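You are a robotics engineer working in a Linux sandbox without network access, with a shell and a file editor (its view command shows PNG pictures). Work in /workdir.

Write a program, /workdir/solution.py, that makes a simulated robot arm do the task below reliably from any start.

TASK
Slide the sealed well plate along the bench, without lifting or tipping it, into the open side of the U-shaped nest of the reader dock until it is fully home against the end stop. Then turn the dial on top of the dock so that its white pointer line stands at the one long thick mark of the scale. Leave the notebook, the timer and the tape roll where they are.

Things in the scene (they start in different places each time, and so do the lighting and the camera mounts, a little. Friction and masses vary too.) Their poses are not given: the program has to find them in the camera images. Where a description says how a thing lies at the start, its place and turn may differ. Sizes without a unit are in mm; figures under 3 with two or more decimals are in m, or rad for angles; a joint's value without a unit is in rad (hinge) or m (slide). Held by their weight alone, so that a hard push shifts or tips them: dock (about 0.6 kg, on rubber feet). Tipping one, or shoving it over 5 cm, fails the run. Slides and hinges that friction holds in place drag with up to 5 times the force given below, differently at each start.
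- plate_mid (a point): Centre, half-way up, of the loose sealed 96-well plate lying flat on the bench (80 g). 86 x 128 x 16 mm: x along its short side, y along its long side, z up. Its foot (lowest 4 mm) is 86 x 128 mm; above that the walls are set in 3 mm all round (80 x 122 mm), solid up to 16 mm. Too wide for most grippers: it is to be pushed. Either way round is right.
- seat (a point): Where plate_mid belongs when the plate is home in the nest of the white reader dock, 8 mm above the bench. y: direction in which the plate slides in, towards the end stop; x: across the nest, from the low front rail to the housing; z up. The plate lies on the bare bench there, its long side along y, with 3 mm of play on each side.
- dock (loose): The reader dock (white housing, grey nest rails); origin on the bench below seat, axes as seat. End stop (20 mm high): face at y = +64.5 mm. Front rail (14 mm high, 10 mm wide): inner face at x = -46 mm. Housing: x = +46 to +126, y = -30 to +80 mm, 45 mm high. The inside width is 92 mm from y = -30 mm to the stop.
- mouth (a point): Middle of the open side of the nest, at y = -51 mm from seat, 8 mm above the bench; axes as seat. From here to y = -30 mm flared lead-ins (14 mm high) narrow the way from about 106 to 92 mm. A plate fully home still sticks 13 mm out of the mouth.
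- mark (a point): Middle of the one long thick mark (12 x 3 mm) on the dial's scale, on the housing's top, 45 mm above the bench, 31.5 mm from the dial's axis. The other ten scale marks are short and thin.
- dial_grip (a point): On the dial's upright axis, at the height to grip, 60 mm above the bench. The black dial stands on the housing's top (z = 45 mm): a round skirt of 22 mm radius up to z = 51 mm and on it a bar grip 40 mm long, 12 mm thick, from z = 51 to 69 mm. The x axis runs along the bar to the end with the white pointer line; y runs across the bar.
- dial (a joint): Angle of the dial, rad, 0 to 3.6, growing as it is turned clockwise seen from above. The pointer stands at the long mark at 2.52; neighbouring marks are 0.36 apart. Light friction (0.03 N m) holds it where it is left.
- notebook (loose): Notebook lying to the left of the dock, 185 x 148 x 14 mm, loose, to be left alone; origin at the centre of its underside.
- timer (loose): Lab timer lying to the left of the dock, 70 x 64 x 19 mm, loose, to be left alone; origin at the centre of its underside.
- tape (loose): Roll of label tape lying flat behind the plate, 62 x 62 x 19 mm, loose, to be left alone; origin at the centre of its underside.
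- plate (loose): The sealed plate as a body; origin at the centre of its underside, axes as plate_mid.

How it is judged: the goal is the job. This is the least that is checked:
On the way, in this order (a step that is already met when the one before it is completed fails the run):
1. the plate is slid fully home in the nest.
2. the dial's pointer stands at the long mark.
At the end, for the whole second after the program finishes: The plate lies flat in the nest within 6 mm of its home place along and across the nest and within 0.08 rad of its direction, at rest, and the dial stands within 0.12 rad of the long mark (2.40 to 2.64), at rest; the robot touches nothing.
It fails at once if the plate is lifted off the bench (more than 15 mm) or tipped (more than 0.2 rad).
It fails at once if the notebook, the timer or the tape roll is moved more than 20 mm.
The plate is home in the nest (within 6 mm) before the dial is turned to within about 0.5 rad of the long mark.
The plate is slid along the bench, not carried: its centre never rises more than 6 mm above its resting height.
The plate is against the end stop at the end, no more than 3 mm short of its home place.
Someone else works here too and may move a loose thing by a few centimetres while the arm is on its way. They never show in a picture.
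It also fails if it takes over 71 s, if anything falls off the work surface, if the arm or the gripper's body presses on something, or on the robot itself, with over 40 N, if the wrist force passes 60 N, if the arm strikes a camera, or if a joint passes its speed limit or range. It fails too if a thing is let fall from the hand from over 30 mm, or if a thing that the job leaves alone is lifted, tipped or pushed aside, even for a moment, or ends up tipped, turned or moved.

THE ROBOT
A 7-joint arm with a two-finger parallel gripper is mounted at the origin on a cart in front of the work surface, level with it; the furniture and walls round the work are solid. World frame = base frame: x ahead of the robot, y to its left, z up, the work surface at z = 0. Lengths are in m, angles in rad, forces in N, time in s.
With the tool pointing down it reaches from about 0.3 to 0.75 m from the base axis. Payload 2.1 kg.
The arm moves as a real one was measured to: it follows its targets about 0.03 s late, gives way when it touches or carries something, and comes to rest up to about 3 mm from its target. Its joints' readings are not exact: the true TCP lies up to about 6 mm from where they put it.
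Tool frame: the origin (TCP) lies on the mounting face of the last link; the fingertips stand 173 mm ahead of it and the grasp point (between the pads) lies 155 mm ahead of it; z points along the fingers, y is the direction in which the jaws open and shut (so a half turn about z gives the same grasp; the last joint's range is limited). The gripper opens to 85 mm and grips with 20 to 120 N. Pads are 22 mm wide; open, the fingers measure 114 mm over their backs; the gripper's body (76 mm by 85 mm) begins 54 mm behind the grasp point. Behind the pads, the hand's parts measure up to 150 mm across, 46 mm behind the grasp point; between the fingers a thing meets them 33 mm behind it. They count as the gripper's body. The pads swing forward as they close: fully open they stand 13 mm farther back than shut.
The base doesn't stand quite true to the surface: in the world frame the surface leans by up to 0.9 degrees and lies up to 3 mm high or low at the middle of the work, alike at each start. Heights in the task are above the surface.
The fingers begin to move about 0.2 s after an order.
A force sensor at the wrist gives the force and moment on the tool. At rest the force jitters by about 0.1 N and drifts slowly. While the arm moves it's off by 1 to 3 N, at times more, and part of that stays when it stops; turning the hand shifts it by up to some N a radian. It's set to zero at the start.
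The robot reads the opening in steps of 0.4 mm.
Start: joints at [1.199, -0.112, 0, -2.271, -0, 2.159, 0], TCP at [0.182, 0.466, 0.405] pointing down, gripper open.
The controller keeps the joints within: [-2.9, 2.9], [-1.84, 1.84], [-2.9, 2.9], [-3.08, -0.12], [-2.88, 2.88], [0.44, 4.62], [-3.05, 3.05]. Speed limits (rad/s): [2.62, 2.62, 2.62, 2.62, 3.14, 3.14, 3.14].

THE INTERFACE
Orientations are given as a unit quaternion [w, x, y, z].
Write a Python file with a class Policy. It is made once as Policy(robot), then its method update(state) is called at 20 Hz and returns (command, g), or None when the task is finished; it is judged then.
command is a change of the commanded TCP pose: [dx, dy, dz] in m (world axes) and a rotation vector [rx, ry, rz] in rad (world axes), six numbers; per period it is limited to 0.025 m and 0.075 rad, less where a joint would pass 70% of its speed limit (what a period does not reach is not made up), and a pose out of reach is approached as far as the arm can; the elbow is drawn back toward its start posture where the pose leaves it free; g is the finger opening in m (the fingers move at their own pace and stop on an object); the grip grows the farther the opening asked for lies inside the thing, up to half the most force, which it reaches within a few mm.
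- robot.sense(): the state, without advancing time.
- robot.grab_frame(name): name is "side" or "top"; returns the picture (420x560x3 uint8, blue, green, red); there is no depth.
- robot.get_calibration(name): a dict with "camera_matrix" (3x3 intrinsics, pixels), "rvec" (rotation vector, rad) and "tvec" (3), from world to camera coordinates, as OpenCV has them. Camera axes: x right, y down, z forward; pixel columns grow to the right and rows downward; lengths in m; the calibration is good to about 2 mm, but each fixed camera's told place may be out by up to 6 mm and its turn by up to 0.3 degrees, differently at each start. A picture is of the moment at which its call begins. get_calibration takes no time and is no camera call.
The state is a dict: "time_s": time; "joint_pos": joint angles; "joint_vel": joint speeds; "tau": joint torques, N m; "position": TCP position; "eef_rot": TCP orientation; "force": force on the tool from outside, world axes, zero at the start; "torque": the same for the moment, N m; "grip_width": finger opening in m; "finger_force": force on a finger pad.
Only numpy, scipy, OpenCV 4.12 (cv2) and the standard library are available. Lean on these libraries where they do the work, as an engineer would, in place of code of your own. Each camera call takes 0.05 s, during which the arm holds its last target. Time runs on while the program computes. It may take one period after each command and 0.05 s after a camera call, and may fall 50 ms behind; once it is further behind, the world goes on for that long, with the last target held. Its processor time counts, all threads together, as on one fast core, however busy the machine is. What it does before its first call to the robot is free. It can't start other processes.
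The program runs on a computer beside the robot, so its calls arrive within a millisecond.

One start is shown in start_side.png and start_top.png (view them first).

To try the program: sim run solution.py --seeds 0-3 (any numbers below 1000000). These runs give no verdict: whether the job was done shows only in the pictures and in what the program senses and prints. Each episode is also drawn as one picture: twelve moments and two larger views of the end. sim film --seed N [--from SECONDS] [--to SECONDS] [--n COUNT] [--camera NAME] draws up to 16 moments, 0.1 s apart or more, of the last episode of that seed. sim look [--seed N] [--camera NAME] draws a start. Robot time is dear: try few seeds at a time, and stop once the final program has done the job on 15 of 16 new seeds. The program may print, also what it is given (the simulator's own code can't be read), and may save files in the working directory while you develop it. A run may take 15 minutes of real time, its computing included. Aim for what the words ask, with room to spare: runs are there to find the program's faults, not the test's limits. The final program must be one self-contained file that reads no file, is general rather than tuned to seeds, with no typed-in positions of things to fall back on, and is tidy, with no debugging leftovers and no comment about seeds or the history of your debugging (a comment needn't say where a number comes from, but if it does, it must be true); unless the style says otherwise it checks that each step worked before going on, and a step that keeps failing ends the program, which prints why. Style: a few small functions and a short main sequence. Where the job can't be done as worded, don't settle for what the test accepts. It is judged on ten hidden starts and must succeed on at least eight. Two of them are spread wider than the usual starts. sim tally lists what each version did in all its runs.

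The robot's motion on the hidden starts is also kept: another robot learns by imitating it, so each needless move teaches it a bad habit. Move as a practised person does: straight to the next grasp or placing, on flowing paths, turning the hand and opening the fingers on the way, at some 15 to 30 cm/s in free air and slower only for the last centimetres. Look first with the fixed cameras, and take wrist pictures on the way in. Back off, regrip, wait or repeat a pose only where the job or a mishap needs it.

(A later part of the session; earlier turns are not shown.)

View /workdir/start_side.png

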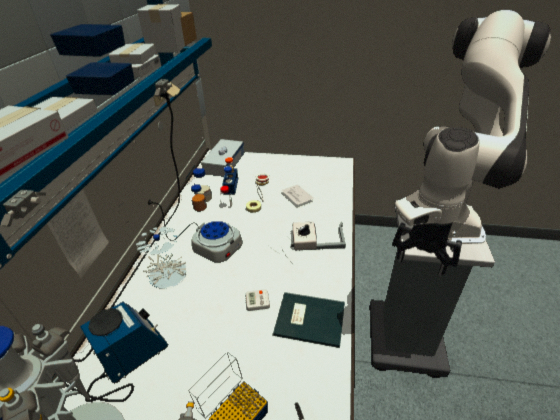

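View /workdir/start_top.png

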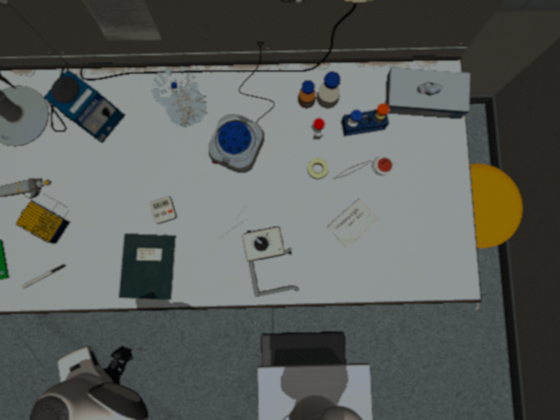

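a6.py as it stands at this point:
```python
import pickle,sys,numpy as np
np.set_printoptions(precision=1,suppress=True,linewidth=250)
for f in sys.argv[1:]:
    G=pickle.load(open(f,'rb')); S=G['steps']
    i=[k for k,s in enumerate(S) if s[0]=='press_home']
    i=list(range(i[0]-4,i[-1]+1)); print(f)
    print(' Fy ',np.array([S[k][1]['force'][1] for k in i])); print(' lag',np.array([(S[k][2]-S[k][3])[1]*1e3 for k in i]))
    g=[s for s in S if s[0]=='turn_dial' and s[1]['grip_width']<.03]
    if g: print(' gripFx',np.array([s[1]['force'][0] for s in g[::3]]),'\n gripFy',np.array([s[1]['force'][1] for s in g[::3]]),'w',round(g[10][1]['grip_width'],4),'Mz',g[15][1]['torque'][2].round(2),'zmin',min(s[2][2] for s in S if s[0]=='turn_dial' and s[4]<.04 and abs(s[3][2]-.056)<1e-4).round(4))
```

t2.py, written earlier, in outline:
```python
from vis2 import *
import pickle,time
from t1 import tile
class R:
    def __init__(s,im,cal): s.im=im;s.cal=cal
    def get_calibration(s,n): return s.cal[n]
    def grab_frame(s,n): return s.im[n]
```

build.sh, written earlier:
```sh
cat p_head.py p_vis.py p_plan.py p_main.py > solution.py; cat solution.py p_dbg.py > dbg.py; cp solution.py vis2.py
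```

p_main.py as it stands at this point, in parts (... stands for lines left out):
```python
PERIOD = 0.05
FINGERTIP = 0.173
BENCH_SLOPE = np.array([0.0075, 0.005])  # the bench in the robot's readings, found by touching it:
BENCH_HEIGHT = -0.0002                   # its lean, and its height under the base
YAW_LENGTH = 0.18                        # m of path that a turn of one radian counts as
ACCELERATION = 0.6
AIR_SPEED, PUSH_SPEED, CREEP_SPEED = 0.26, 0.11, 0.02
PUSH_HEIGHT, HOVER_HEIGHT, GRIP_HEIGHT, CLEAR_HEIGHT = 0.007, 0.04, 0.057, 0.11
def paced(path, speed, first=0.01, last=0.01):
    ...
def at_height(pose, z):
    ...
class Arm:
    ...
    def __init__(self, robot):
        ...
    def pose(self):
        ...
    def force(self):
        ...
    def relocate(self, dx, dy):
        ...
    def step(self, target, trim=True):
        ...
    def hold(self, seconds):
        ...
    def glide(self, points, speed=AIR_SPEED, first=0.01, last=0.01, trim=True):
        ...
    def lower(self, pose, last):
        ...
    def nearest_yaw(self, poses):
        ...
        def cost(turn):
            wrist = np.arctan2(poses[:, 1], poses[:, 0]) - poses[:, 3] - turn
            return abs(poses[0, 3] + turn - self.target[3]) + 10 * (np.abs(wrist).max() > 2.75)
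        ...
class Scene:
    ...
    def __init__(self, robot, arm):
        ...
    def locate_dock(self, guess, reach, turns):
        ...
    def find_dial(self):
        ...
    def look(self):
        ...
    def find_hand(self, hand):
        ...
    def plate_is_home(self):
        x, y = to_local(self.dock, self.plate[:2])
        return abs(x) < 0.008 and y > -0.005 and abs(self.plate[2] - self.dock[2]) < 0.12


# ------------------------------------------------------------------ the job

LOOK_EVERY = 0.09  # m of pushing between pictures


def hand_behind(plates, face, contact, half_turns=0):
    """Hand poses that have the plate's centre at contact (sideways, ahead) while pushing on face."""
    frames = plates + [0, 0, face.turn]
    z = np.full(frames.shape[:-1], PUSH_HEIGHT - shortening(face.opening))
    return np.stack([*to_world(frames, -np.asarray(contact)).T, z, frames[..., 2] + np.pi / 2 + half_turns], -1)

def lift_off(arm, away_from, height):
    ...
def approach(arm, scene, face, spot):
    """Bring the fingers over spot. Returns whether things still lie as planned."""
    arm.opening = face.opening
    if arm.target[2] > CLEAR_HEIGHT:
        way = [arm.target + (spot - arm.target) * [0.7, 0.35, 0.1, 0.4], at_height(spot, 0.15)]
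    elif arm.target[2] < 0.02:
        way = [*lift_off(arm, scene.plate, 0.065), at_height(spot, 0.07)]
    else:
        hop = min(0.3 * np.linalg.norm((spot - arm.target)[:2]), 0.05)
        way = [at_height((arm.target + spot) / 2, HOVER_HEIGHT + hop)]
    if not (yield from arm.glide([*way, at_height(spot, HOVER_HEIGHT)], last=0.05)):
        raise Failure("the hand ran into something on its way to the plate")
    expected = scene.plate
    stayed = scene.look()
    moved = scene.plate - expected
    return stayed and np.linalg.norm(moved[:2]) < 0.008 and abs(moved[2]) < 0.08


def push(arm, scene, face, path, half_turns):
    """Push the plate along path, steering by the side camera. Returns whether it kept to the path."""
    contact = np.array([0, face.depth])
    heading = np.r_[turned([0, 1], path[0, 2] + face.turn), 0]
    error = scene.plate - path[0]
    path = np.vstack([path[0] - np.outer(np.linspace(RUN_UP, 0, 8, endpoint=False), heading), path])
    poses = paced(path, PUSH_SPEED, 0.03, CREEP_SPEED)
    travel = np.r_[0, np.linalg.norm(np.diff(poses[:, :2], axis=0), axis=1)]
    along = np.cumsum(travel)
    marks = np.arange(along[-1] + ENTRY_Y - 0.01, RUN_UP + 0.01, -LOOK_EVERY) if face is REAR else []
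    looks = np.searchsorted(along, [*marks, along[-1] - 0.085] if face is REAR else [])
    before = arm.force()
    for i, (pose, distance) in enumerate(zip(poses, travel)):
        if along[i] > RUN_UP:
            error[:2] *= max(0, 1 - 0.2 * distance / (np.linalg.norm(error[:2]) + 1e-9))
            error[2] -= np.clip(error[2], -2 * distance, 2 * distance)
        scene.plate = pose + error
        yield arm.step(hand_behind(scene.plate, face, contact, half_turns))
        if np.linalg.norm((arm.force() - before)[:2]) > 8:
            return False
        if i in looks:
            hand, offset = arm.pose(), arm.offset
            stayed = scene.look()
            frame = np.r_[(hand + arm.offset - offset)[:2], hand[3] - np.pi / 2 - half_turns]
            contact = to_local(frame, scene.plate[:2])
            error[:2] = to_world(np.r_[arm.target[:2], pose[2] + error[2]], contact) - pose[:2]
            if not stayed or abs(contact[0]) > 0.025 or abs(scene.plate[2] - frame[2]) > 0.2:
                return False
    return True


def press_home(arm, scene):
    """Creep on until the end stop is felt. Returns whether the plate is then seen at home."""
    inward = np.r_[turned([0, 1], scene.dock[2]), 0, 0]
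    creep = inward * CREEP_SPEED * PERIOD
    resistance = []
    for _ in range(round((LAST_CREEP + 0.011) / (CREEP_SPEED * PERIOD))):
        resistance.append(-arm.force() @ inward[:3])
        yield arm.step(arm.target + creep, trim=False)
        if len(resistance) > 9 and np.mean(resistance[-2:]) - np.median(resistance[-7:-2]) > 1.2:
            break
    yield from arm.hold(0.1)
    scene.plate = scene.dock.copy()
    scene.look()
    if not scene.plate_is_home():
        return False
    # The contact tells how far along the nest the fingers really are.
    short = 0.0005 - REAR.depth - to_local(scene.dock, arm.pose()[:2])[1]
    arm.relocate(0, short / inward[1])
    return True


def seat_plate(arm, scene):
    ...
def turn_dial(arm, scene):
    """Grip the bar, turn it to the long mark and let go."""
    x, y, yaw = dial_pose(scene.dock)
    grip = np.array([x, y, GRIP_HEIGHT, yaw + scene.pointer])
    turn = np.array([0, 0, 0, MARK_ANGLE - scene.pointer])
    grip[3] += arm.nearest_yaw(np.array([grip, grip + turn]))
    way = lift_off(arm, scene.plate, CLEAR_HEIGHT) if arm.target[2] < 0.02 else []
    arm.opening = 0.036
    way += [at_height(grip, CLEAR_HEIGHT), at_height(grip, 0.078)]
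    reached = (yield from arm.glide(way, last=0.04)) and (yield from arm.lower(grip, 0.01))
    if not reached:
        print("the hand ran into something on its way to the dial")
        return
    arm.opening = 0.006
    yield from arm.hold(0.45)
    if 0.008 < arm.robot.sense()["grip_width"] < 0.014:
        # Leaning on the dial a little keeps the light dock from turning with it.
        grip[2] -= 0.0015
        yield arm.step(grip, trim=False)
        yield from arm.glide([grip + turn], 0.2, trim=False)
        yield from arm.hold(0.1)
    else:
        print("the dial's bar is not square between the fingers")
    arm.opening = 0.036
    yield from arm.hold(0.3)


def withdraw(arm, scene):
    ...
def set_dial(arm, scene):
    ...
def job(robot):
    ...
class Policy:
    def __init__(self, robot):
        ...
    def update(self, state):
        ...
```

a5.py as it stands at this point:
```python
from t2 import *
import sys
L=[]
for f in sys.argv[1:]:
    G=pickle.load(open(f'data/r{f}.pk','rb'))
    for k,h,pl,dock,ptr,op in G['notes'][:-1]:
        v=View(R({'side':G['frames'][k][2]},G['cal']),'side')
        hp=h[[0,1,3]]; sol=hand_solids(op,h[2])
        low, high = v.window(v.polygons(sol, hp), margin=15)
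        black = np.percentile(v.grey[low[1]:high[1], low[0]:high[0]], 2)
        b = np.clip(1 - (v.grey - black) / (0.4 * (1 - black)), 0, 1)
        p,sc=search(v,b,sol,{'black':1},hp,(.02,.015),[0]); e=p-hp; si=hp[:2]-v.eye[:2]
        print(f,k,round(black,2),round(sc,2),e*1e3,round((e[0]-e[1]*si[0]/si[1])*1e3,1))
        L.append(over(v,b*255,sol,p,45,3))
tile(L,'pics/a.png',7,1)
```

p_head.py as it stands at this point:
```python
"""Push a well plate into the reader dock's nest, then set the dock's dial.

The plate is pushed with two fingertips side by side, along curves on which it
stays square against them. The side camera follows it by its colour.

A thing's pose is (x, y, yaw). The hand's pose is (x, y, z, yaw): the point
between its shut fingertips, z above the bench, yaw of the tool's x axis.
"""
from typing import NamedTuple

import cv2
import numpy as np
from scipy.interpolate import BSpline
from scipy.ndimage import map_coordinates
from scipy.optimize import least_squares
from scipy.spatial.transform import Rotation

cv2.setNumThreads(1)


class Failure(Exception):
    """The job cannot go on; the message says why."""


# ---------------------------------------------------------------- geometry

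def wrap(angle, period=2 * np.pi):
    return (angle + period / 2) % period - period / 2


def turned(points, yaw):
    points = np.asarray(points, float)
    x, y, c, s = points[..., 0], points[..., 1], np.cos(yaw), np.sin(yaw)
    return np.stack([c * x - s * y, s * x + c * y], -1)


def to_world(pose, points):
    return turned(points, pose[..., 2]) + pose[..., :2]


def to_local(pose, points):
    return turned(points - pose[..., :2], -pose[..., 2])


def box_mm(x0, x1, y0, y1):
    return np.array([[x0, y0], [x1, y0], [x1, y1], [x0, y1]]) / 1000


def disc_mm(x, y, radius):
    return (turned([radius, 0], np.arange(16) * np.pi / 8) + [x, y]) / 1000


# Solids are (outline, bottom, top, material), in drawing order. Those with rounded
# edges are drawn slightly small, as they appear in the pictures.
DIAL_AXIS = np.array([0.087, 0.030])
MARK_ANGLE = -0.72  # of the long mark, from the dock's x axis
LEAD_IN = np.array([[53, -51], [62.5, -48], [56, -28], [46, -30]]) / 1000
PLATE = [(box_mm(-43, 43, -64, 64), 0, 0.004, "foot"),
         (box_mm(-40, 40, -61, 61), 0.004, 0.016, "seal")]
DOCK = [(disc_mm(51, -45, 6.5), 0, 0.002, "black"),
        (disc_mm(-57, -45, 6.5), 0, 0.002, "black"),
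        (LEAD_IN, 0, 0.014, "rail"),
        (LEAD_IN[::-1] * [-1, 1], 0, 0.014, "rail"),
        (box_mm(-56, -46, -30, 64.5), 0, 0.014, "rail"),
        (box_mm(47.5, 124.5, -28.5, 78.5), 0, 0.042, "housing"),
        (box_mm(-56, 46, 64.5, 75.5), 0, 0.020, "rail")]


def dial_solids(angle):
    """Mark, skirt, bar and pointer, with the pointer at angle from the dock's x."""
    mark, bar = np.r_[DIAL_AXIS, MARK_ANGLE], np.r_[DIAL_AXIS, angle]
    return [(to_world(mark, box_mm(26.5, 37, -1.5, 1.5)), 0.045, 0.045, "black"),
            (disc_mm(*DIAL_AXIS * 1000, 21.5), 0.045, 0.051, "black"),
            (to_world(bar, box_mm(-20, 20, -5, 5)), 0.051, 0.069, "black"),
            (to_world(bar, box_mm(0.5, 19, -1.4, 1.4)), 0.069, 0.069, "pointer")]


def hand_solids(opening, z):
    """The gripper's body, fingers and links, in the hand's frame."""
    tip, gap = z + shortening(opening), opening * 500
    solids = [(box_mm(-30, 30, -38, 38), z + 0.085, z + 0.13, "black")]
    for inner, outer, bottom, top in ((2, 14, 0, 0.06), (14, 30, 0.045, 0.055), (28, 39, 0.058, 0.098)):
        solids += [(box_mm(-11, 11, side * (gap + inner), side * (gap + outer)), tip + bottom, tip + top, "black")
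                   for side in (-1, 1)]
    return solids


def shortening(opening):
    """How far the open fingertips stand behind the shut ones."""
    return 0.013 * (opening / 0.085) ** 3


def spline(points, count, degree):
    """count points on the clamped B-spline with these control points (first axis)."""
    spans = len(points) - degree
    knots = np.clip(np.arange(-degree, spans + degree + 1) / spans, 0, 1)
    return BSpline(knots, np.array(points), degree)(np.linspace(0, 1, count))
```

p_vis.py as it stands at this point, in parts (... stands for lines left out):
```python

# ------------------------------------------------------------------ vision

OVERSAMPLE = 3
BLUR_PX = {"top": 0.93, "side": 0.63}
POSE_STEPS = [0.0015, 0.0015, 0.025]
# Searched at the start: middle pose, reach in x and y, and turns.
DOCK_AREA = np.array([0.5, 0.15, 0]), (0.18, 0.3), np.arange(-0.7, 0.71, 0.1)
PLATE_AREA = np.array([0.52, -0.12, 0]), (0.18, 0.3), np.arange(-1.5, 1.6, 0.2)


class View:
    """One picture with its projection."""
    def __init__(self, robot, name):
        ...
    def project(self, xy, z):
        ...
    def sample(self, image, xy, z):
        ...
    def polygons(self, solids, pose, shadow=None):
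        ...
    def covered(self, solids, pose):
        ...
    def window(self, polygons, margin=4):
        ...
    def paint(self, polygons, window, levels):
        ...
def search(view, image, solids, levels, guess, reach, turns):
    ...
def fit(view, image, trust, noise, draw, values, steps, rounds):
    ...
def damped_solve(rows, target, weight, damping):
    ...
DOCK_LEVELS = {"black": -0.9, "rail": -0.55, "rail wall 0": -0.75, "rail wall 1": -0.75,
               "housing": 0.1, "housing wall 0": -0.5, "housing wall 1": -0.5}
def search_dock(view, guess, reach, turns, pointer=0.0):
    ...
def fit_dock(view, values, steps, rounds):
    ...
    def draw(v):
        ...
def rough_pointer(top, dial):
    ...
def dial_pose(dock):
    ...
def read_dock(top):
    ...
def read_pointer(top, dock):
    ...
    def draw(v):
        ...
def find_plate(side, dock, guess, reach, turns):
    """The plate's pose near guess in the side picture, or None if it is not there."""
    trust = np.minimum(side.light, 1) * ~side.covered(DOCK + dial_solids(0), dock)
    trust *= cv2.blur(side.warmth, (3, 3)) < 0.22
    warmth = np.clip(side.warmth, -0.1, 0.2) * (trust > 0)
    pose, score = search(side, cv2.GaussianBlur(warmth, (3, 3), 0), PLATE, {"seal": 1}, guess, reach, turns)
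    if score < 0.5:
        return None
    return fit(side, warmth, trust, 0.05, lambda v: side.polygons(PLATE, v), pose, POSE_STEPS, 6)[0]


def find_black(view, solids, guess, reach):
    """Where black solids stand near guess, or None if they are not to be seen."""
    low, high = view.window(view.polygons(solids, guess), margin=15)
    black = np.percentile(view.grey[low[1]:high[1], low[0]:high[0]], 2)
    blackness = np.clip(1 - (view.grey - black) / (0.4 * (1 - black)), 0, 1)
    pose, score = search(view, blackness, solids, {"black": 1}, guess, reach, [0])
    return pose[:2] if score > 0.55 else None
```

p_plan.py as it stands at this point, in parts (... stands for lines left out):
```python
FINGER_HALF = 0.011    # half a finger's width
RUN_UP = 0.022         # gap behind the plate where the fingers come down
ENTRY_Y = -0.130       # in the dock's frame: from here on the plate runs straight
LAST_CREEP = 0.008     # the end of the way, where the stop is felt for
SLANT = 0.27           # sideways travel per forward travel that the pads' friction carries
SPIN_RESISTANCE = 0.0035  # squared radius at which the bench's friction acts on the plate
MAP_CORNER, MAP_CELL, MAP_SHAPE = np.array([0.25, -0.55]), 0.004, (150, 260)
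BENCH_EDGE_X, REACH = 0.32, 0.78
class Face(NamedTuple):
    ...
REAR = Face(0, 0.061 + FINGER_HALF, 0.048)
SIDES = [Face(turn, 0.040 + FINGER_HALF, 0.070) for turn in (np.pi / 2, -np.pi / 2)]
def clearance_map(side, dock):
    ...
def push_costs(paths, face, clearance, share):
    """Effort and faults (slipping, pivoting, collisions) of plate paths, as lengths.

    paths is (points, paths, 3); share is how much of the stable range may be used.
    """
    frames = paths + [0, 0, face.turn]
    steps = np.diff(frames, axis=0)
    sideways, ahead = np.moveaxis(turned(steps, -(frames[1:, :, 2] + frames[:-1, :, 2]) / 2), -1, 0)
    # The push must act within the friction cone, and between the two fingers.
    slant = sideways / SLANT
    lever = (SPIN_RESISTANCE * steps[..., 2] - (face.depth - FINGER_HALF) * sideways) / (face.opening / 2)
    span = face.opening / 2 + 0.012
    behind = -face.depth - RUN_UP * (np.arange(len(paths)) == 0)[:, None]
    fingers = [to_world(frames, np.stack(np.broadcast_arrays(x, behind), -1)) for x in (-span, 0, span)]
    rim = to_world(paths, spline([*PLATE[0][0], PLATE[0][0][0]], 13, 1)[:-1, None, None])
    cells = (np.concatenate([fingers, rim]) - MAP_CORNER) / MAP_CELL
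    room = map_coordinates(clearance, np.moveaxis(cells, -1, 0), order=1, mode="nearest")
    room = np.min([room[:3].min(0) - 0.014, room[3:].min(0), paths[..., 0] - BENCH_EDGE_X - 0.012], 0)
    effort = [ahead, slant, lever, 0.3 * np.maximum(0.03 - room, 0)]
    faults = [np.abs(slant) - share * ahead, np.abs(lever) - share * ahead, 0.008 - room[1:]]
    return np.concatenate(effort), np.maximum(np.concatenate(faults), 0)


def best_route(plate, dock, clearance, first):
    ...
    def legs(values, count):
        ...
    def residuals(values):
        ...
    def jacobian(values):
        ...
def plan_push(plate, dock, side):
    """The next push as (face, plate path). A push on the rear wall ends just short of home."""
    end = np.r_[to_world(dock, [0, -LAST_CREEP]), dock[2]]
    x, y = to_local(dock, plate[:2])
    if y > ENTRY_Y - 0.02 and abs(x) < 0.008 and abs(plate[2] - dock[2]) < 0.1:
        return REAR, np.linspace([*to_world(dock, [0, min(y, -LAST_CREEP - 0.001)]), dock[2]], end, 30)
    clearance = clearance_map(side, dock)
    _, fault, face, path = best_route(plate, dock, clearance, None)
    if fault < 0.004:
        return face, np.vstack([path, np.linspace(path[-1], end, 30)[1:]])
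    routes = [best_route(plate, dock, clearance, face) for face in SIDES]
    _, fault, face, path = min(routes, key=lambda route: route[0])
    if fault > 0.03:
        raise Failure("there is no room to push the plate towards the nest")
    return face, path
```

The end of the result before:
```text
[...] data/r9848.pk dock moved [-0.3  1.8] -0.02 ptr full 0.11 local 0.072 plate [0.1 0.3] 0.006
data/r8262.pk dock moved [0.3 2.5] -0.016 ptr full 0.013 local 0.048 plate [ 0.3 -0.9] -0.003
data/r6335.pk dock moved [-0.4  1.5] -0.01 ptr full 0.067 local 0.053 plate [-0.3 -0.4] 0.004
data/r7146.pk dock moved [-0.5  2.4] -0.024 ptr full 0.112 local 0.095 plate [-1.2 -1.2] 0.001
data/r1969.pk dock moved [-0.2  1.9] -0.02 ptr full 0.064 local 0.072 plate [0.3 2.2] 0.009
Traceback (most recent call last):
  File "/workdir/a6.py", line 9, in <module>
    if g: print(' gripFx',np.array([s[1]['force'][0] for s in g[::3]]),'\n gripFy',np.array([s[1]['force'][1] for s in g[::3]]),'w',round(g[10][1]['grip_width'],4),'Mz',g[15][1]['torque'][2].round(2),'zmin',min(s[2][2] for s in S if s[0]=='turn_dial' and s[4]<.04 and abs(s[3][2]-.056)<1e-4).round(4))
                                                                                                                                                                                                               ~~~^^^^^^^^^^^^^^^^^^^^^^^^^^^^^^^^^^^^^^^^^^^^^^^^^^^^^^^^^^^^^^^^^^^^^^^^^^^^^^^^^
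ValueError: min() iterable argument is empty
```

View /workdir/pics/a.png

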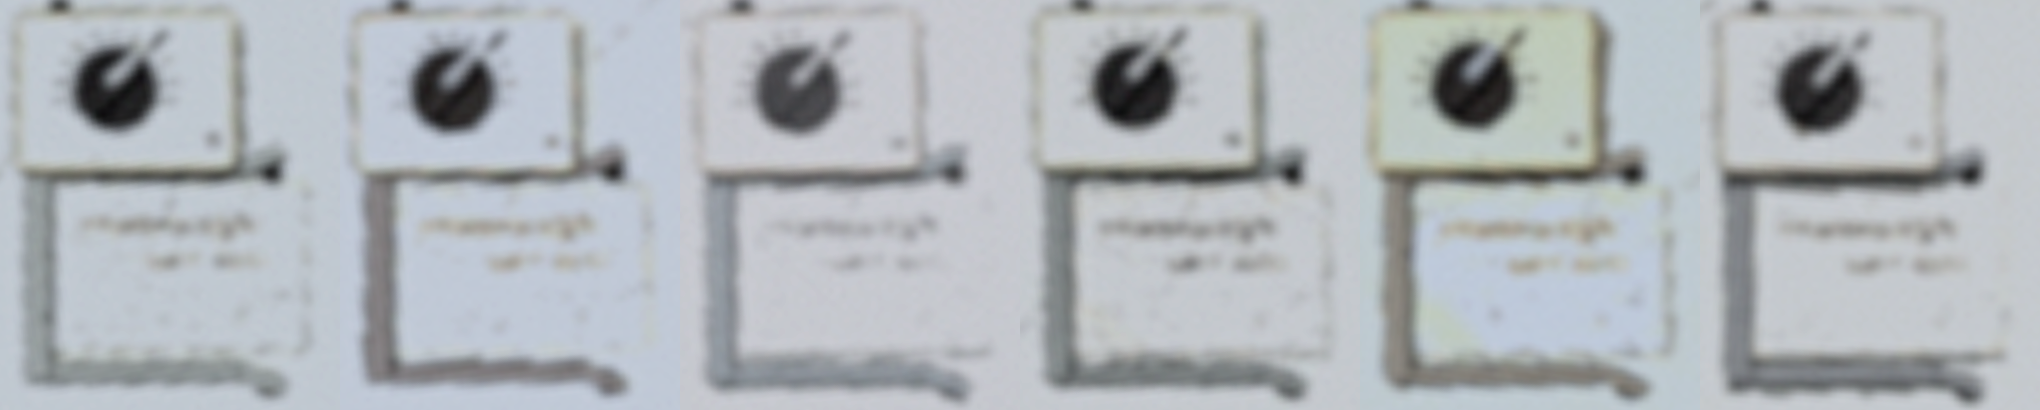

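```bash
cd /workdir; sed -i 's/-.056)/-.057)/' a6.py; python3 a6.py $(grep -o 'data/r.*pk' out.txt)
cat > a7.py <<'E'
from t2 import *
import sys,vis2
vis2.OVERSAMPLE=8
for f in sys.argv[1:]:
    G=pickle.load(open(f,'rb')); F=G['frames']; vw=lambda k:View(R({F[k][0]:F[k][2]},G['cal']),F[k][0])
    t0,t1=vw(0),vw(-2); v=read_dock(t0); out=[]
    for t,a in((t0,v[3]),(t1,MARK_ANGLE)):
        def draw(q):
            S=dial_solids(q[2]); d=np.r_[q[:2],v[2]]; P=t.polygons(S[1:3],d)
            m=(to_world(np.r_[DIAL_AXIS,q[3]],box_mm(26.5,37,-1.5,1.5)),.045,.045,'black')
            sh=turned([0.01,0],q[2]+q[5])*0
            o=to_world(np.r_[DIAL_AXIS+turned([.01,q[4]],q[2]),q[2]+q[5]],box_mm(-9.5,9,-1.4,1.4))
            return t.polygons([m],d)+P+t.polygons([(o,.069,.069,'pointer')],d)
        tr=np.zeros_like(t.light); cv2.circle(tr,tuple(t.project(dial_pose(v[:3])[:2],.05).round().astype(int).tolist()),13,1,-1)
        x=np.r_[v[:2],a,MARK_ANGLE,0,0]
        x=fit(t,t.light,tr,.3,draw,x,[.0007,.0007,.05,.03],10)[0]
        y=fit(t,t.light,tr,.3,lambda q:draw(np.r_[x[:4],q[1],q[0]]),[0,0],[.06,.0005],10)[0]
        out.append(np.r_[(x[:2]-v[:2])*1e3,x[2]-a,x[3]-MARK_ANGLE,x[2]+y[0]-a].round(3))
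    print(f,*out, 'ptr-mark',round(out[1][2]-out[1][3],3),round(out[1][4]-out[1][3],3))
E
python3 a7.py $(grep -o 'data/r.*pk' out.txt)
```

```text
data/r1278.pk
 Fy  [-1.2 -1.7 -1.4  0.2  1.5  0.8  0.3  0.3 -0.2 -0.5  0.   0.3 -0.1 -0.3 -0.2 -0.4 -0.3 -0.8 -0.4 -1.6 -2.  -1.9 -1.7]
 lag [-4.  -3.4 -2.  -0.   1.5  1.6  0.4 -0.7 -1.4 -1.7 -1.6 -1.4 -1.2 -1.1 -1.2 -1.2 -1.3 -1.4 -1.4 -1.5 -2.2 -2.9 -2.5]
 gripFx [-0.1  0.   0.5 -0.2 -1.1 -0.3 -1.2 -0.2  0.5  0.1 -0.1] 
 gripFy [ 0.8  0.8  1.   1.9  0.3 -0.5  0.4  0.7  0.8  0.7  0.2] w 0.0101 Mz 0.1 zmin 0.0544
data/r9848.pk
 Fy  [-0.3 -0.6  0.2  0.9  0.8  0.5 -0.1 -0.7 -0.7 -0.3 -1.  -0.8 -0.2 -0.4 -0.9 -0.4 -0.9 -0.1 -0.3 -1.7 -2.1 -2.2 -1.5]
 lag [-4.1 -3.4 -2.  -0.   1.4  1.5  0.4 -0.7 -1.3 -1.4 -1.2 -0.9 -0.9 -1.  -1.2 -1.4 -1.3 -1.3 -1.2 -1.2 -1.8 -2.4 -2. ]
 gripFx [ 0.3 -0.7  0.5  1.3  0.5  0.7 -0.3  0.4  0.2  0.4 -0.3  0.  -0.2  0.4  0.1] 
 gripFy [-0.  -0.9  0.4  0.8  0.8  0.1  0.2 -0.8 -1.  -2.2 -3.  -2.1 -2.7 -2.6 -2.5] w 0.0101 Mz 0.13 zmin 0.054
data/r8262.pk
 Fy  [-0.6  0.9  0.7  1.1  1.1  1.   0.2 -0.1 -0.3 -0.7 -0.5 -0.4 -0.2  0.7  0.5 -0.4 -1.7 -2.1 -2.4 -2.1]
 lag [-3.9 -3.2 -1.7  0.3  1.7  1.8  0.6 -0.6 -1.3 -1.7 -1.7 -1.3 -1.  -0.8 -0.8 -1.  -1.4 -2.  -2.6 -2.1]
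 gripFx [-0.1 -0.1  0.9  0.3  0.1  0.4 -1.   0.6  0.1 -0.4 -0.3  0. ] 
 gripFy [-0.3 -0.3 -0.  -0.2 -0.6 -0.  -0.2 -0.4 -0.9 -1.2 -1.4 -0.8] w 0.0101 Mz 0.15 zmin 0.0544
data/r6335.pk
 Fy  [-1.5 -1.2  1.   1.6  1.5  0.7 -0.3 -1.  -0.2 -0.8 -0.9  0.4  0.1 -0.3 -0.7 -0.4 -0.2 -1.3 -1.8 -2.4 -2.5]
 lag [-3.8 -3.3 -2.  -0.1  1.4  1.5  0.2 -1.1 -1.9 -1.8 -1.2 -0.7 -0.6 -0.8 -1.  -1.2 -1.2 -1.1 -1.5 -2.1 -1.8]
 gripFx [ 0.  -0.4  0.1 -1.1  0.1 -1.2 -1.1 -1.1  0.4  0.2 -0. ] 
 gripFy [-0.3 -0.6 -0.2 -0.8 -0.8 -0.3 -0.5 -1.1 -0.3 -0.5 -1. ] w 0.0101 Mz 0.07 zmin 0.0544
data/r7146.pk
 Fy  [-1.2 -0.7  0.7  0.1  1.   0.9  0.5 -0.2  0.2 -0.5 -0.3  0.8  0.5  0.2 -0.2 -0.4 -0.3 -1.4 -1.6 -2.  -1.9]
 lag [-4.3 -3.7 -2.1 -0.1  1.4  1.6  0.4 -0.9 -1.7 -2.1 -2.  -1.6 -1.3 -1.1 -1.2 -1.4 -1.5 -1.8 -2.2 -2.6 -1.9]
 gripFx [-0.  -0.6  0.2  1.1  0.9  0.2  0.4 -0.5  1.5  0.1  0.1  0.1 -0.2 -0.5] 
 gripFy [ 0.8  0.6  0.7  0.5  0.9  0.2  0.2 -0.8 -2.2 -1.3 -2.4 -2.3 -2.8 -2.7] w 0.0101 Mz 0.05 zmin 0.0541
data/r1969.pk
 Fy  [-0.1  0.6  0.1  0.6  0.7  0.5 -0.5 -0.6 -1.7 -1.4 -1.3 -1.2 -1.  -0.5 -0.6 -0.7 -0.6 -0.8 -1.  -1.9 -2.5 -2.2 -2.5]
 lag [-3.6 -2.9 -1.6  0.   1.3  1.3  0.1 -1.  -1.5 -1.6 -1.3 -1.  -0.9 -1.1 -1.3 -1.5 -1.5 -1.5 -1.4 -1.6 -2.2 -2.7 -2.2]
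 gripFx [-0.2 -1.2  0.2 -0.3 -1.2 -0.1 -0.6 -0.1 -1.1  0.4 -0.7 -0.6 -0.6 -0.7 -0.2] 
 gripFy [-0.4  0.4  0.2  0.9 -0.4 -0.   0.8 -0.3  0.5 -0.3 -1.  -1.5 -2.1 -1.6 -2.1] w 0.0101 Mz 0.05 zmin 0.0547
data/r1278.pk [ 0.676  0.127 -0.013  0.002 -0.003] [ 1.051  0.525  0.057 -0.017 -0.078] ptr-mark 0.074 -0.061
data/r9848.pk [0.765 0.086 0.03  0.003 0.064] [ 0.865  0.115  0.06  -0.007 -0.05 ] ptr-mark 0.067 -0.043
data/r8262.pk [ 0.195 -0.325  0.04  -0.    -0.043] [ 0.874  0.869  0.042 -0.009 -0.071] ptr-mark 0.051 -0.062
data/r6335.pk [ 0.692  0.104 -0.03   0.002 -0.099] [ 0.492  0.583  0.082 -0.012 -0.003] ptr-mark 0.094 0.009
data/r7146.pk [ 0.486  0.484 -0.009 -0.002  0.066] [ 0.902  0.828  0.065 -0.035  0.048] ptr-mark 0.1 0.083
data/r1969.pk [-0.241  0.006 -0.03   0.014  0.03 ] [-0.001  0.308  0.069 -0.008 -0.034] ptr-mark 0.077 -0.026
```

```bash
cd /workdir; python3 - <<'E'
s=open('p_main.py').read()
a='''        yield arm.step(arm.target + creep, trim=False)
        if len(resistance) > 9 and np.mean(resistance[-2:]) - np.median(resistance[-7:-2]) > 1.2:
            break
'''
b='''        if len(resistance) > 9 and np.mean(resistance[-2:]) - np.median(resistance[-7:-2]) > 1.2:
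            break
        yield arm.step(arm.target + creep, trim=False)
'''
assert a in s; open('p_main.py','w').write(s.replace(a,b))
E
sh build.sh; sed 's/grip\[3\] += arm.nearest_yaw/turn[3] += GOAL[0] - MARK_ANGLE; grip[3] += arm.nearest_yaw/' dbg.py > cal.py; cat >> cal.py <<'E'
GOAL=[MARK_ANGLE]
def job(r):
    yield from _job(r)
    sc=S['scene']; arm=sc.arm; LOG['dial']=[]; sc.pointer=MARK_ANGLE
    for g in(None,-1.44,-.72,0,.72,0):
        if g is not None:
            GOAL[0]=g
            yield from turn_dial(arm,sc); yield from withdraw(arm,sc); sc.pointer=g
        yield from arm.hold(.1)
        r.grab_frame('top'); LOG['dial'].append((sc.pointer,len(LOG['frames'])-1))
E
sim run cal.py --seeds 10 | tee o2.txt | grep -v "turn_dial\|withdraw"
cat > a8.py <<'E'
from t2 import *
import sys
G=pickle.load(open(sys.argv[1],'rb')); F=G['frames']; vw=lambda k:View(R({F[k][0]:F[k][2]},G['cal']),F[k][0])
v=read_dock(vw(0)); L=[]; print(v,vw(0).eye)
X,Y=np.meshgrid(np.arange(.045,-.045,-.0003),np.arange(.045,-.045,-.0003),indexing='ij'); g=np.stack([X,Y],-1)
for a,k in G['dial']:
    t=vw(k); print(a,round(read_pointer(t,v[:3])-a,3))
    im=np.dstack([np.clip(t.sample(t.grey,to_world(dial_pose(v[:3]),g),.069)*200,0,255).astype('u1')]*3)
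    cv2.line(im,(150,150),(int(150-200*np.sin(a)),int(150-200*np.cos(a))),(0,0,255)); L.append(im)
tile(L,'pics/a.png',6,1)
E
python3 a8.py $(grep -o 'data/r.*pk' o2.txt)
```

View /workdir/pics/a.png

```text
seed 10: ran (42.15 s, 0.1 s of it while the program computed)
  peaks (forces smoothed over 0.04 s; joint_speed as a share of its limit): {'wrist_N': 4.3, 'joint_speed': 0.44}
  printed:
         look approach True dplate [-0.  2. 18.] inhand [ 1.1 94.4] indock [  30.9 -410.1] 0.391 doff -2.8 95ms
       4.20 approach True off [-2.5  2.6  0. ] 
         look push True dplate [-4.  5.  8.] inhand [-6.3 79.1] indock [   3.7 -323.3] 0.137 doff 1.2 96ms
         look push True dplate [ 0. -4.  4.] inhand [-6.6 77.8] indock [   1.7 -240.3] 0.031 doff 1.1 108ms
         look push True dplate [ 0. -4. 10.] inhand [-5.9 76. ] indock [   0.8 -148.4] 0.011 doff 0.4 105ms
         look push True dplate [-0. -2. -2.] inhand [-4.1 76.9] indock [  0.3 -94.5] -0.002 doff -0.7 92ms
       8.90 push True off [-0.4  2.6  0. ] 0
         look press_home True dplate [-1.  5. 10.] inhand [-7.3 73. ] indock [-2.   4.6] 0.01 doff 1.3 112ms
       9.95 press_home True off [ 0.9 -0.5  0. ] 
         look  True dplate [  0.  -0. -14.] inhand [112.2  34.7] indock [-1.6  4.1] -0.003 doff -1.7 100ms
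    the pointer stands -0.049 rad past the long mark
    done: the plate is home and the dial is set
    data/r7428.pk
seed 10 drawn, picture: /workdir/pics/film_28_10.png
1 run
[ 0.5092  0.1551 -0.1557  0.2605  0.2651  0.1998] [0.3826 0.083  1.3947]
-0.72 0.044
-1.44 0.03
-0.72 0.019
0 -0.031
0.72 -0.101
0 -0.028
```

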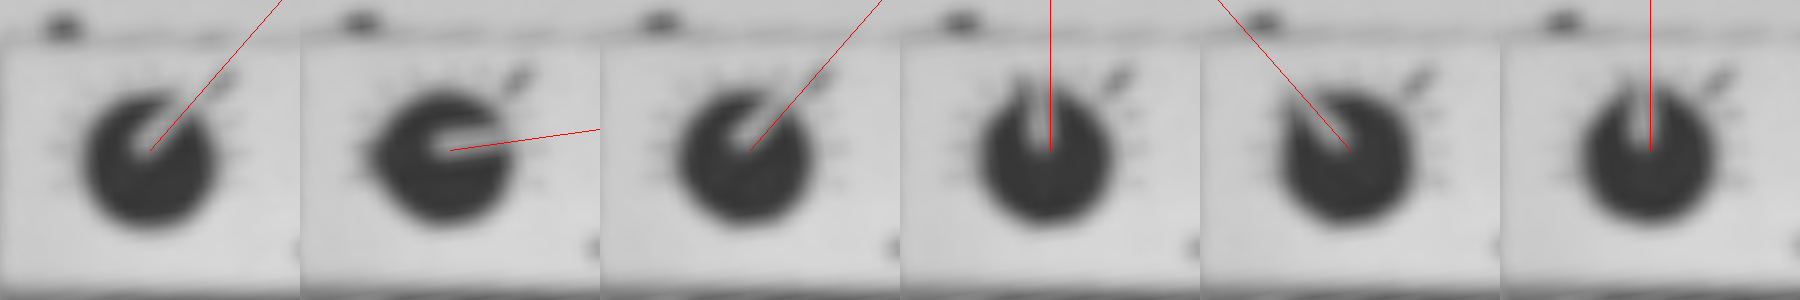

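```bash
cd /workdir; cat > a9.py <<'E'
from t2 import *
import glob,vis2
D=[];E=[]
for f in sorted(glob.glob('data/r*.pk')):
    G=pickle.load(open(f,'rb')); F=G['frames']; vw=lambda k:View(R({F[k][0]:F[k][2]},G['cal']),F[k][0])
    v=read_dock(vw(0)); k=[i for i in range(G.get('end',len(F))) if F[i][0]=='top'][-1]; E.append((vw(k),v,MARK_ANGLE))
    for a,k in G.get('dial',[]): D.append((vw(k),v,a))
def mk(bw=5,bl=20,pz=.069,p0=.5,p1=19,pw=1.4,r=21.5,sk=.051):
    def f(angle):
        mark, bar = np.r_[DIAL_AXIS, MARK_ANGLE], np.r_[DIAL_AXIS, angle]
        return [(to_world(mark, box_mm(26.5, 37, -1.5, 1.5)), 0.045, 0.045, "black"),(disc_mm(*DIAL_AXIS * 1000, r), 0.045, sk, "black"),(to_world(bar, box_mm(-bl, bl, -bw, bw)), 0.051, pz, "black"),(to_world(bar, box_mm(p0, p1, -pw, pw)), pz, pz, "pointer")]
    return f
for kw in({},dict(bw=6),dict(bw=6,p1=21),dict(bw=6,p1=21,r=22),dict(bw=6,pz=.072),dict(bw=6,pz=.075),dict(bw=6,pw=2),dict(bw=6,pw=.8),dict(bw=6,sk=.047),dict(bw=6,r=21),dict(bw=6,p0=3)):
  for os_ in(3,6):
    vis2.OVERSAMPLE=os_; vis2.dial_solids=mk(**kw)
    e=np.array([read_pointer(t,v[:3])-a for t,v,a in E]); d=np.array([read_pointer(t,v[:3])-a for t,v,a in D])
    print(kw,os_,e.mean().round(3),e.std().round(3),d.round(2))
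E
python3 a9.py
```

```text
{} 3 0.118 0.184 [ 0.04  0.03  0.02 -0.03 -0.1  -0.03]
{} 6 0.126 0.182 [ 0.03  0.02  0.   -0.03 -0.1  -0.02]
{'bw': 6} 3 0.119 0.186 [ 0.04  0.03  0.02 -0.03 -0.12 -0.02]
{'bw': 6} 6 0.126 0.183 [ 0.01  0.04  0.01 -0.03 -0.09 -0.02]
{'bw': 6, 'p1': 21} 3 0.126 0.179 [ 0.02  0.04 -0.   -0.03 -0.1  -0.03]
{'bw': 6, 'p1': 21} 6 0.129 0.182 [ 0.02  0.04 -0.01 -0.04 -0.1  -0.02]
{'bw': 6, 'p1': 21, 'r': 22} 3 0.124 0.187 [ 0.03 -0.   -0.03 -0.05 -0.11 -0.01]
{'bw': 6, 'p1': 21, 'r': 22} 6 0.125 0.181 [ 0.    0.03 -0.03 -0.04 -0.11 -0.03]
{'bw': 6, 'pz': 0.072} 3 0.086 0.186 [-0.04  0.03 -0.04 -0.07 -0.06 -0.05]
{'bw': 6, 'pz': 0.072} 6 0.085 0.189 [-0.02 -0.01 -0.03 -0.05 -0.08 -0.04]
{'bw': 6, 'pz': 0.075} 3 0.047 0.19 [-0.07 -0.03 -0.07 -0.07 -0.07 -0.08]
{'bw': 6, 'pz': 0.075} 6 0.048 0.19 [-0.06 -0.04 -0.09 -0.06 -0.05 -0.07]
{'bw': 6, 'pw': 2} 3 0.133 0.18 [ 0.02  0.05 -0.   -0.04 -0.12 -0.02]
{'bw': 6, 'pw': 2} 6 0.129 0.184 [ 0.03  0.03  0.02 -0.04 -0.07 -0.01]
{'bw': 6, 'pw': 0.8} 3 0.145 0.183 [ 0.02  0.06 -0.03  0.   -0.08 -0.  ]
{'bw': 6, 'pw': 0.8} 6 0.12 0.182 [ 0.02  0.05 -0.01 -0.   -0.1  -0.03]
{'bw': 6, 'sk': 0.047} 3 0.1 0.189 [ 0.04  0.03 -0.02 -0.05 -0.07 -0.03]
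{'bw': 6, 'sk': 0.047} 6 0.1 0.185 [ 0.01 -0.   -0.02 -0.05 -0.07 -0.04]
{'bw': 6, 'r': 21} 3 0.124 0.183 [ 0.05  0.07  0.07 -0.01 -0.1  -0.02]
{'bw': 6, 'r': 21} 6 0.125 0.184 [ 0.03  0.04  0.02 -0.03 -0.08 -0.02]
{'bw': 6, 'p0': 3} 3 0.121 0.187 [ 0.07  0.04  0.07 -0.04 -0.1  -0.01]
{'bw': 6, 'p0': 3} 6 0.128 0.181 [ 0.02  0.04  0.   -0.03 -0.1  -0.03]
```

```bash
cd /workdir; cat > a10.py <<'E'
from t2 import *
import sys
L=[]
for f in sys.argv[1:]:
    G=pickle.load(open(f'data/r{f}.pk','rb'))
    for k,h,pl,dock,ptr,op in G['notes'][-6:]:
        v=View(R({'side':G['frames'][k][2]},G['cal']),'side')
        p=find_plate(v,dock,pl,(.08,.08),np.arange(-.45,.46,.15))
        L.append(np.vstack([over(v,G['frames'][k][2],[],pl,28,5),over(v,v.warmth*700+80,PLATE[1:],p,28,5)]))
tile(L,'pics/a.png',6,1)
E
python3 a10.py 9848 7146 1969
```

View /workdir/pics/a.png

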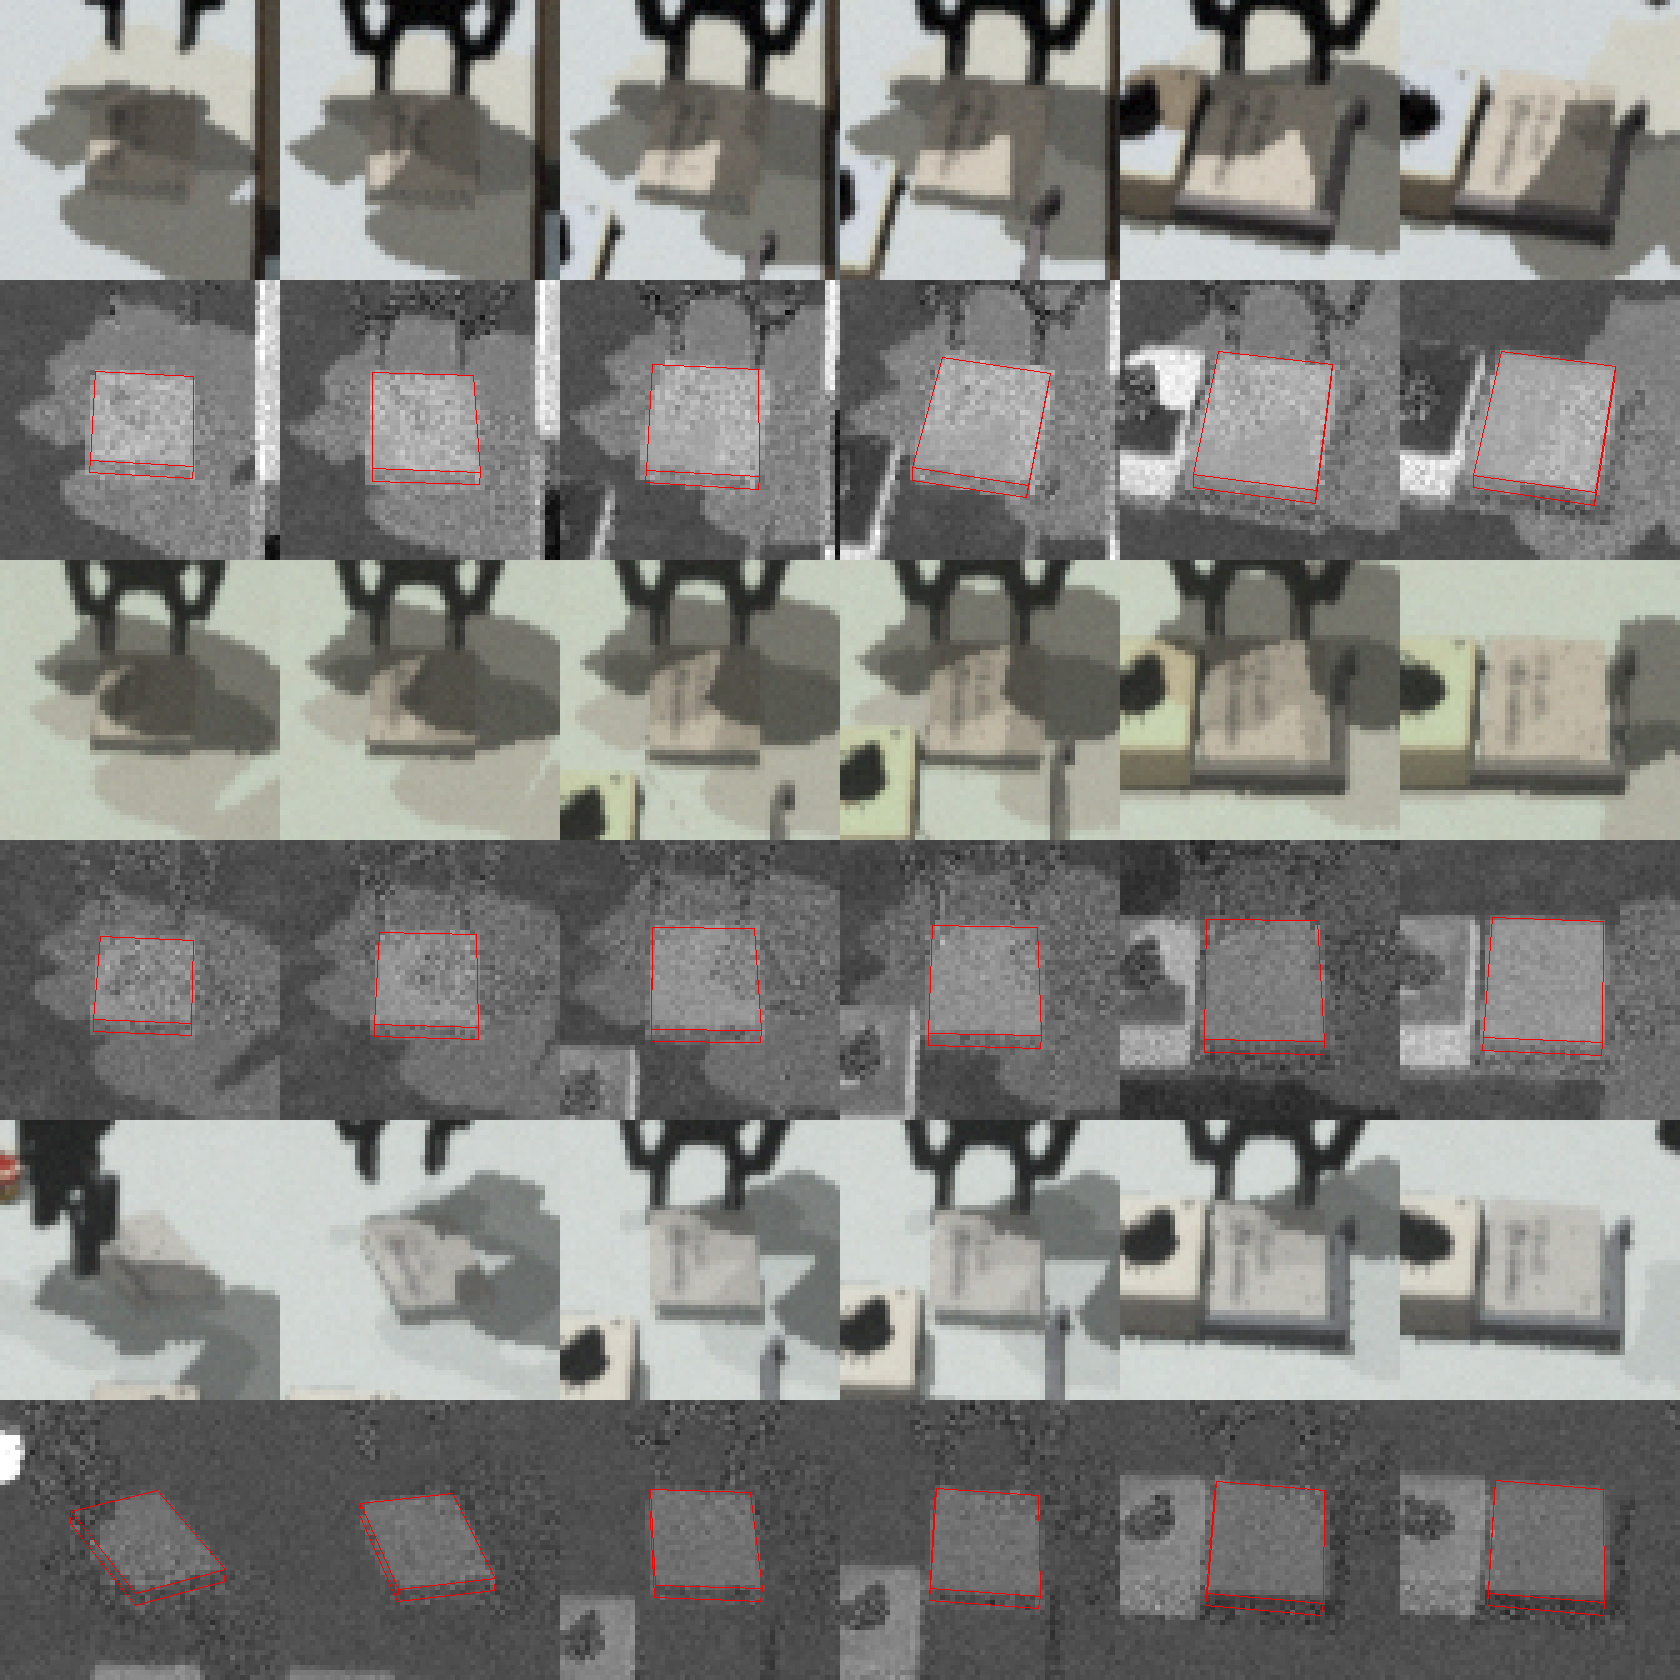

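```bash
cd /workdir; python3 - <<'E'
def rep(a,b):
    global s
    assert a in s,a
    s=s.replace(a,b)
def cut(a,b,new):
    global s
    i=s.index(a); j=s.index(b,i); s=s[:i]+new+s[j:]
s=open('p_head.py').read()
rep("0.045, 0.051, \"black\"","0.045, 0.048, \"black\""); rep("box_mm(-20, 20, -5, 5)), 0.051, 0.069","box_mm(-20, 20, -6, 6)), 0.048, 0.071"); rep("0.069, 0.069, \"pointer\"","0.071, 0.071, \"pointer\"")
rep("""in drawing order. Those with rounded
# edges are drawn slightly small, as they appear in the pictures.""","""in drawing order. Some are a
# millimetre or two off the true sizes, to match how they appear in the pictures.""")
open('p_head.py','w').write(s)
s=open('p_vis.py').read()
cut("    trust = np.minimum(side.light","\n\ndef find_black",'''    smooth = cv2.GaussianBlur(side.warmth, (3, 3), 0)
    usable = ~side.covered(DOCK + dial_solids(0), dock) & (smooth < COLOURED)
    pose, score = search(side, np.maximum(smooth, -0.05) * usable, PLATE, {"seal": 1}, guess, reach, turns)
    if score < 0.45:
        return None
    # Over-exposed bench looks colder than the rest: judge warmth from the plate's own level.
    level = np.median(smooth[side.covered(PLATE, pose) & usable])
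    warmth = np.clip(side.warmth - level, -PLATE_WARMTH, PLATE_WARMTH)
    trust = np.minimum(side.light, 1) * (usable & (smooth < level + 1.3 * PLATE_WARMTH))
    return fit(side, warmth, trust, 0.05, lambda v: side.polygons(PLATE, v), pose, POSE_STEPS, 6)[0]
''')
rep("# Searched at","PLATE_WARMTH, COLOURED = 0.07, 0.28  # warmth of the plate, and least of tape, jars and the like\n# Searched at")
open('p_vis.py','w').write(s)
s=open('p_plan.py').read()
rep("> 0.25) &","> COLOURED) &")
rep('''    room = np.min([room[:3].min(0) - 0.014, room[3:].min(0), paths''','''    room[3:, 0] = np.inf  # where the plate lies at first cannot be helped
    room = np.min([room[:3].min(0) - 0.014, room[3:].min(0), paths''')
rep("0.008 - room[1:]]","0.008 - room]")
rep("    if y > ENTRY_Y - 0.02 and abs(x) < 0.008 and abs(plate[2] - dock[2]) < 0.1:\n","""    lined_up = y > ENTRY_Y - 0.02 and abs(x) < 0.008 and abs(plate[2] - dock[2]) < 0.1
    if lined_up or (y > -0.09 and abs(x) < 0.015):
""")
open('p_plan.py','w').write(s)
s=open('p_main.py').read()
rep('''abs(x) < 0.008 and y > -0.005 and abs(self.plate[2] - self.dock[2]) < 0.12''','''abs(x) < 0.01 and y > -0.005''')
rep('''            return abs(poses[0, 3] + turn - self.target[3]) + 10''','''            return abs(poses[0, 3] + turn - self.target[3]) - 0.01 * turn + 10''')
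rep('''            wrist = np''','''            # Of two equal turns the anticlockwise one leaves the hand readier for the dial.
            wrist = np''')
cut("    marks = np.arange","    before = arm.force()",'''    marks = along[-1] - np.r_[0.085, np.arange(0.14, 1, LOOK_EVERY)]
    looks = np.searchsorted(along, marks[marks > RUN_UP + 0.012]) if face is REAR else []
''')
rep('''            if not stayed or abs(contact[0]) > 0.025 or abs(scene.plate[2] - frame[2]) > 0.2:
''','''            square = abs(contact[0]) < 0.025 and abs(scene.plate[2] - frame[2]) < 0.2
            to_mouth = max(along[-1] - along[i] - 0.105, 0)
            in_line = abs(turned(error[:2], -pose[2])[0]) < 0.01 + STEERING * to_mouth
            if not (stayed and square and in_line):
''')
rep("1 - 0.2 * distance","1 - STEERING * distance")
rep("between pictures\n","between pictures\nSTEERING = 0.2     # m of correction per m of pushing\n")
rep("        yield from arm.hold(0.1)\n    else:","    else:")
rep("< 0.11:","< 0.12:")
rep("moved[:2]) < 0.008 and abs(moved[2]) < 0.08","moved[:2]) < 0.009 and abs(moved[2]) < 0.1")
open('p_main.py','w').write(s)
E
sh build.sh; python3 a10.py 9848 7146 1969
cat > a11.py <<'E'
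from t2 import *
import glob
for f in sorted(glob.glob('data/r*.pk')):
    G=pickle.load(open(f,'rb')); o=[]
    for k,h,pl,dock,ptr,op in G['notes'][:-1]:
        if h[2]>.02: continue
        v=View(R({'side':G['frames'][k][2]},G['cal']),'side')
        p=find_plate(v,dock,pl,(.08,.08),np.arange(-.45,.46,.15)); y=wrap(h[3]-np.pi/2,np.pi)
        o.append('%4.0f %3.0f %5.2f|'%(*to_local(np.r_[h[:2],y],p[:2])*1e3,p[2]-y))
    print(f,*o)
E
python3 a11.py; python3 t3.py | tail -1
mkdir -p looks; time (for s in $(seq 100 139); do for c in side top; do p=$(sim look --seed $s --camera $c | grep -o '/workdir.*png'); mv $p looks/${s}_$c.png; done; done); sim tally | tail -3
```

```text
data/r1278.pk   -3  74  0.01|   -4  74  0.00|   -4  70 -0.00|
data/r1969.pk   -5  81  0.03|   -6  77  0.01|   -4  76  0.00|
data/r2389.pk   -3  74  0.01|   -2  73  0.01|   -5  69  0.04|
data/r6335.pk    1  72  0.01|    1  72 -0.01|   -0  69  0.01|
data/r7146.pk   -7  66  0.02|   -7  66 -0.02|   -5  68  0.07|   -5  65  0.01|   -6  63  0.04|
data/r7426.pk   -3  76  0.01|   -1  76 -0.01|    0  76  0.00|    0  76 -0.01|    1  77  0.01|    2  76 -0.02|
data/r7428.pk   -6  79 -0.00|   -6  78  0.01|   -6  76  0.01|   -4  77 -0.01|   -7  73  0.01|
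data/r8262.pk   -3  68 -0.00|   -4  68 -0.02|   -3  71 -0.00|   -3  70 -0.00|   -5  68  0.02|
data/r8624.pk   -2  65  0.02|   -5  65 -0.02|   -5  63 -0.03|
data/r9093.pk   -0  77 -0.00|   -2  77  0.00|   -2  75 -0.01|   -2  73 -0.00|
data/r9848.pk   -3  73  0.04|   -4  71  0.05|   -4  71  0.01|   -4  67  0.05|
Counter({'[0]': 72, '[1, 0]': 41, '[-1, 0]': 17, '[-1, -1, -1, 0]': 1, '[-1, 1, 0]': 1, "['FAIL']": 1, "[-1, 'FAIL']": 1})
version 6, dbg.py: 6 runs, on seeds 4-9; peak wrist force 7 N, highest fall 0 mm, largest shift of a thing to be left alone 0 mm
version 7, cal.py: 1 runs, on seeds 10; peak wrist force 4 N, highest fall 0 mm, largest shift of a thing to be left alone 0 mm
The program as it stands hasn't run.

real	7m36.034s
user	0m6.910s
sys	0m3.030s
```

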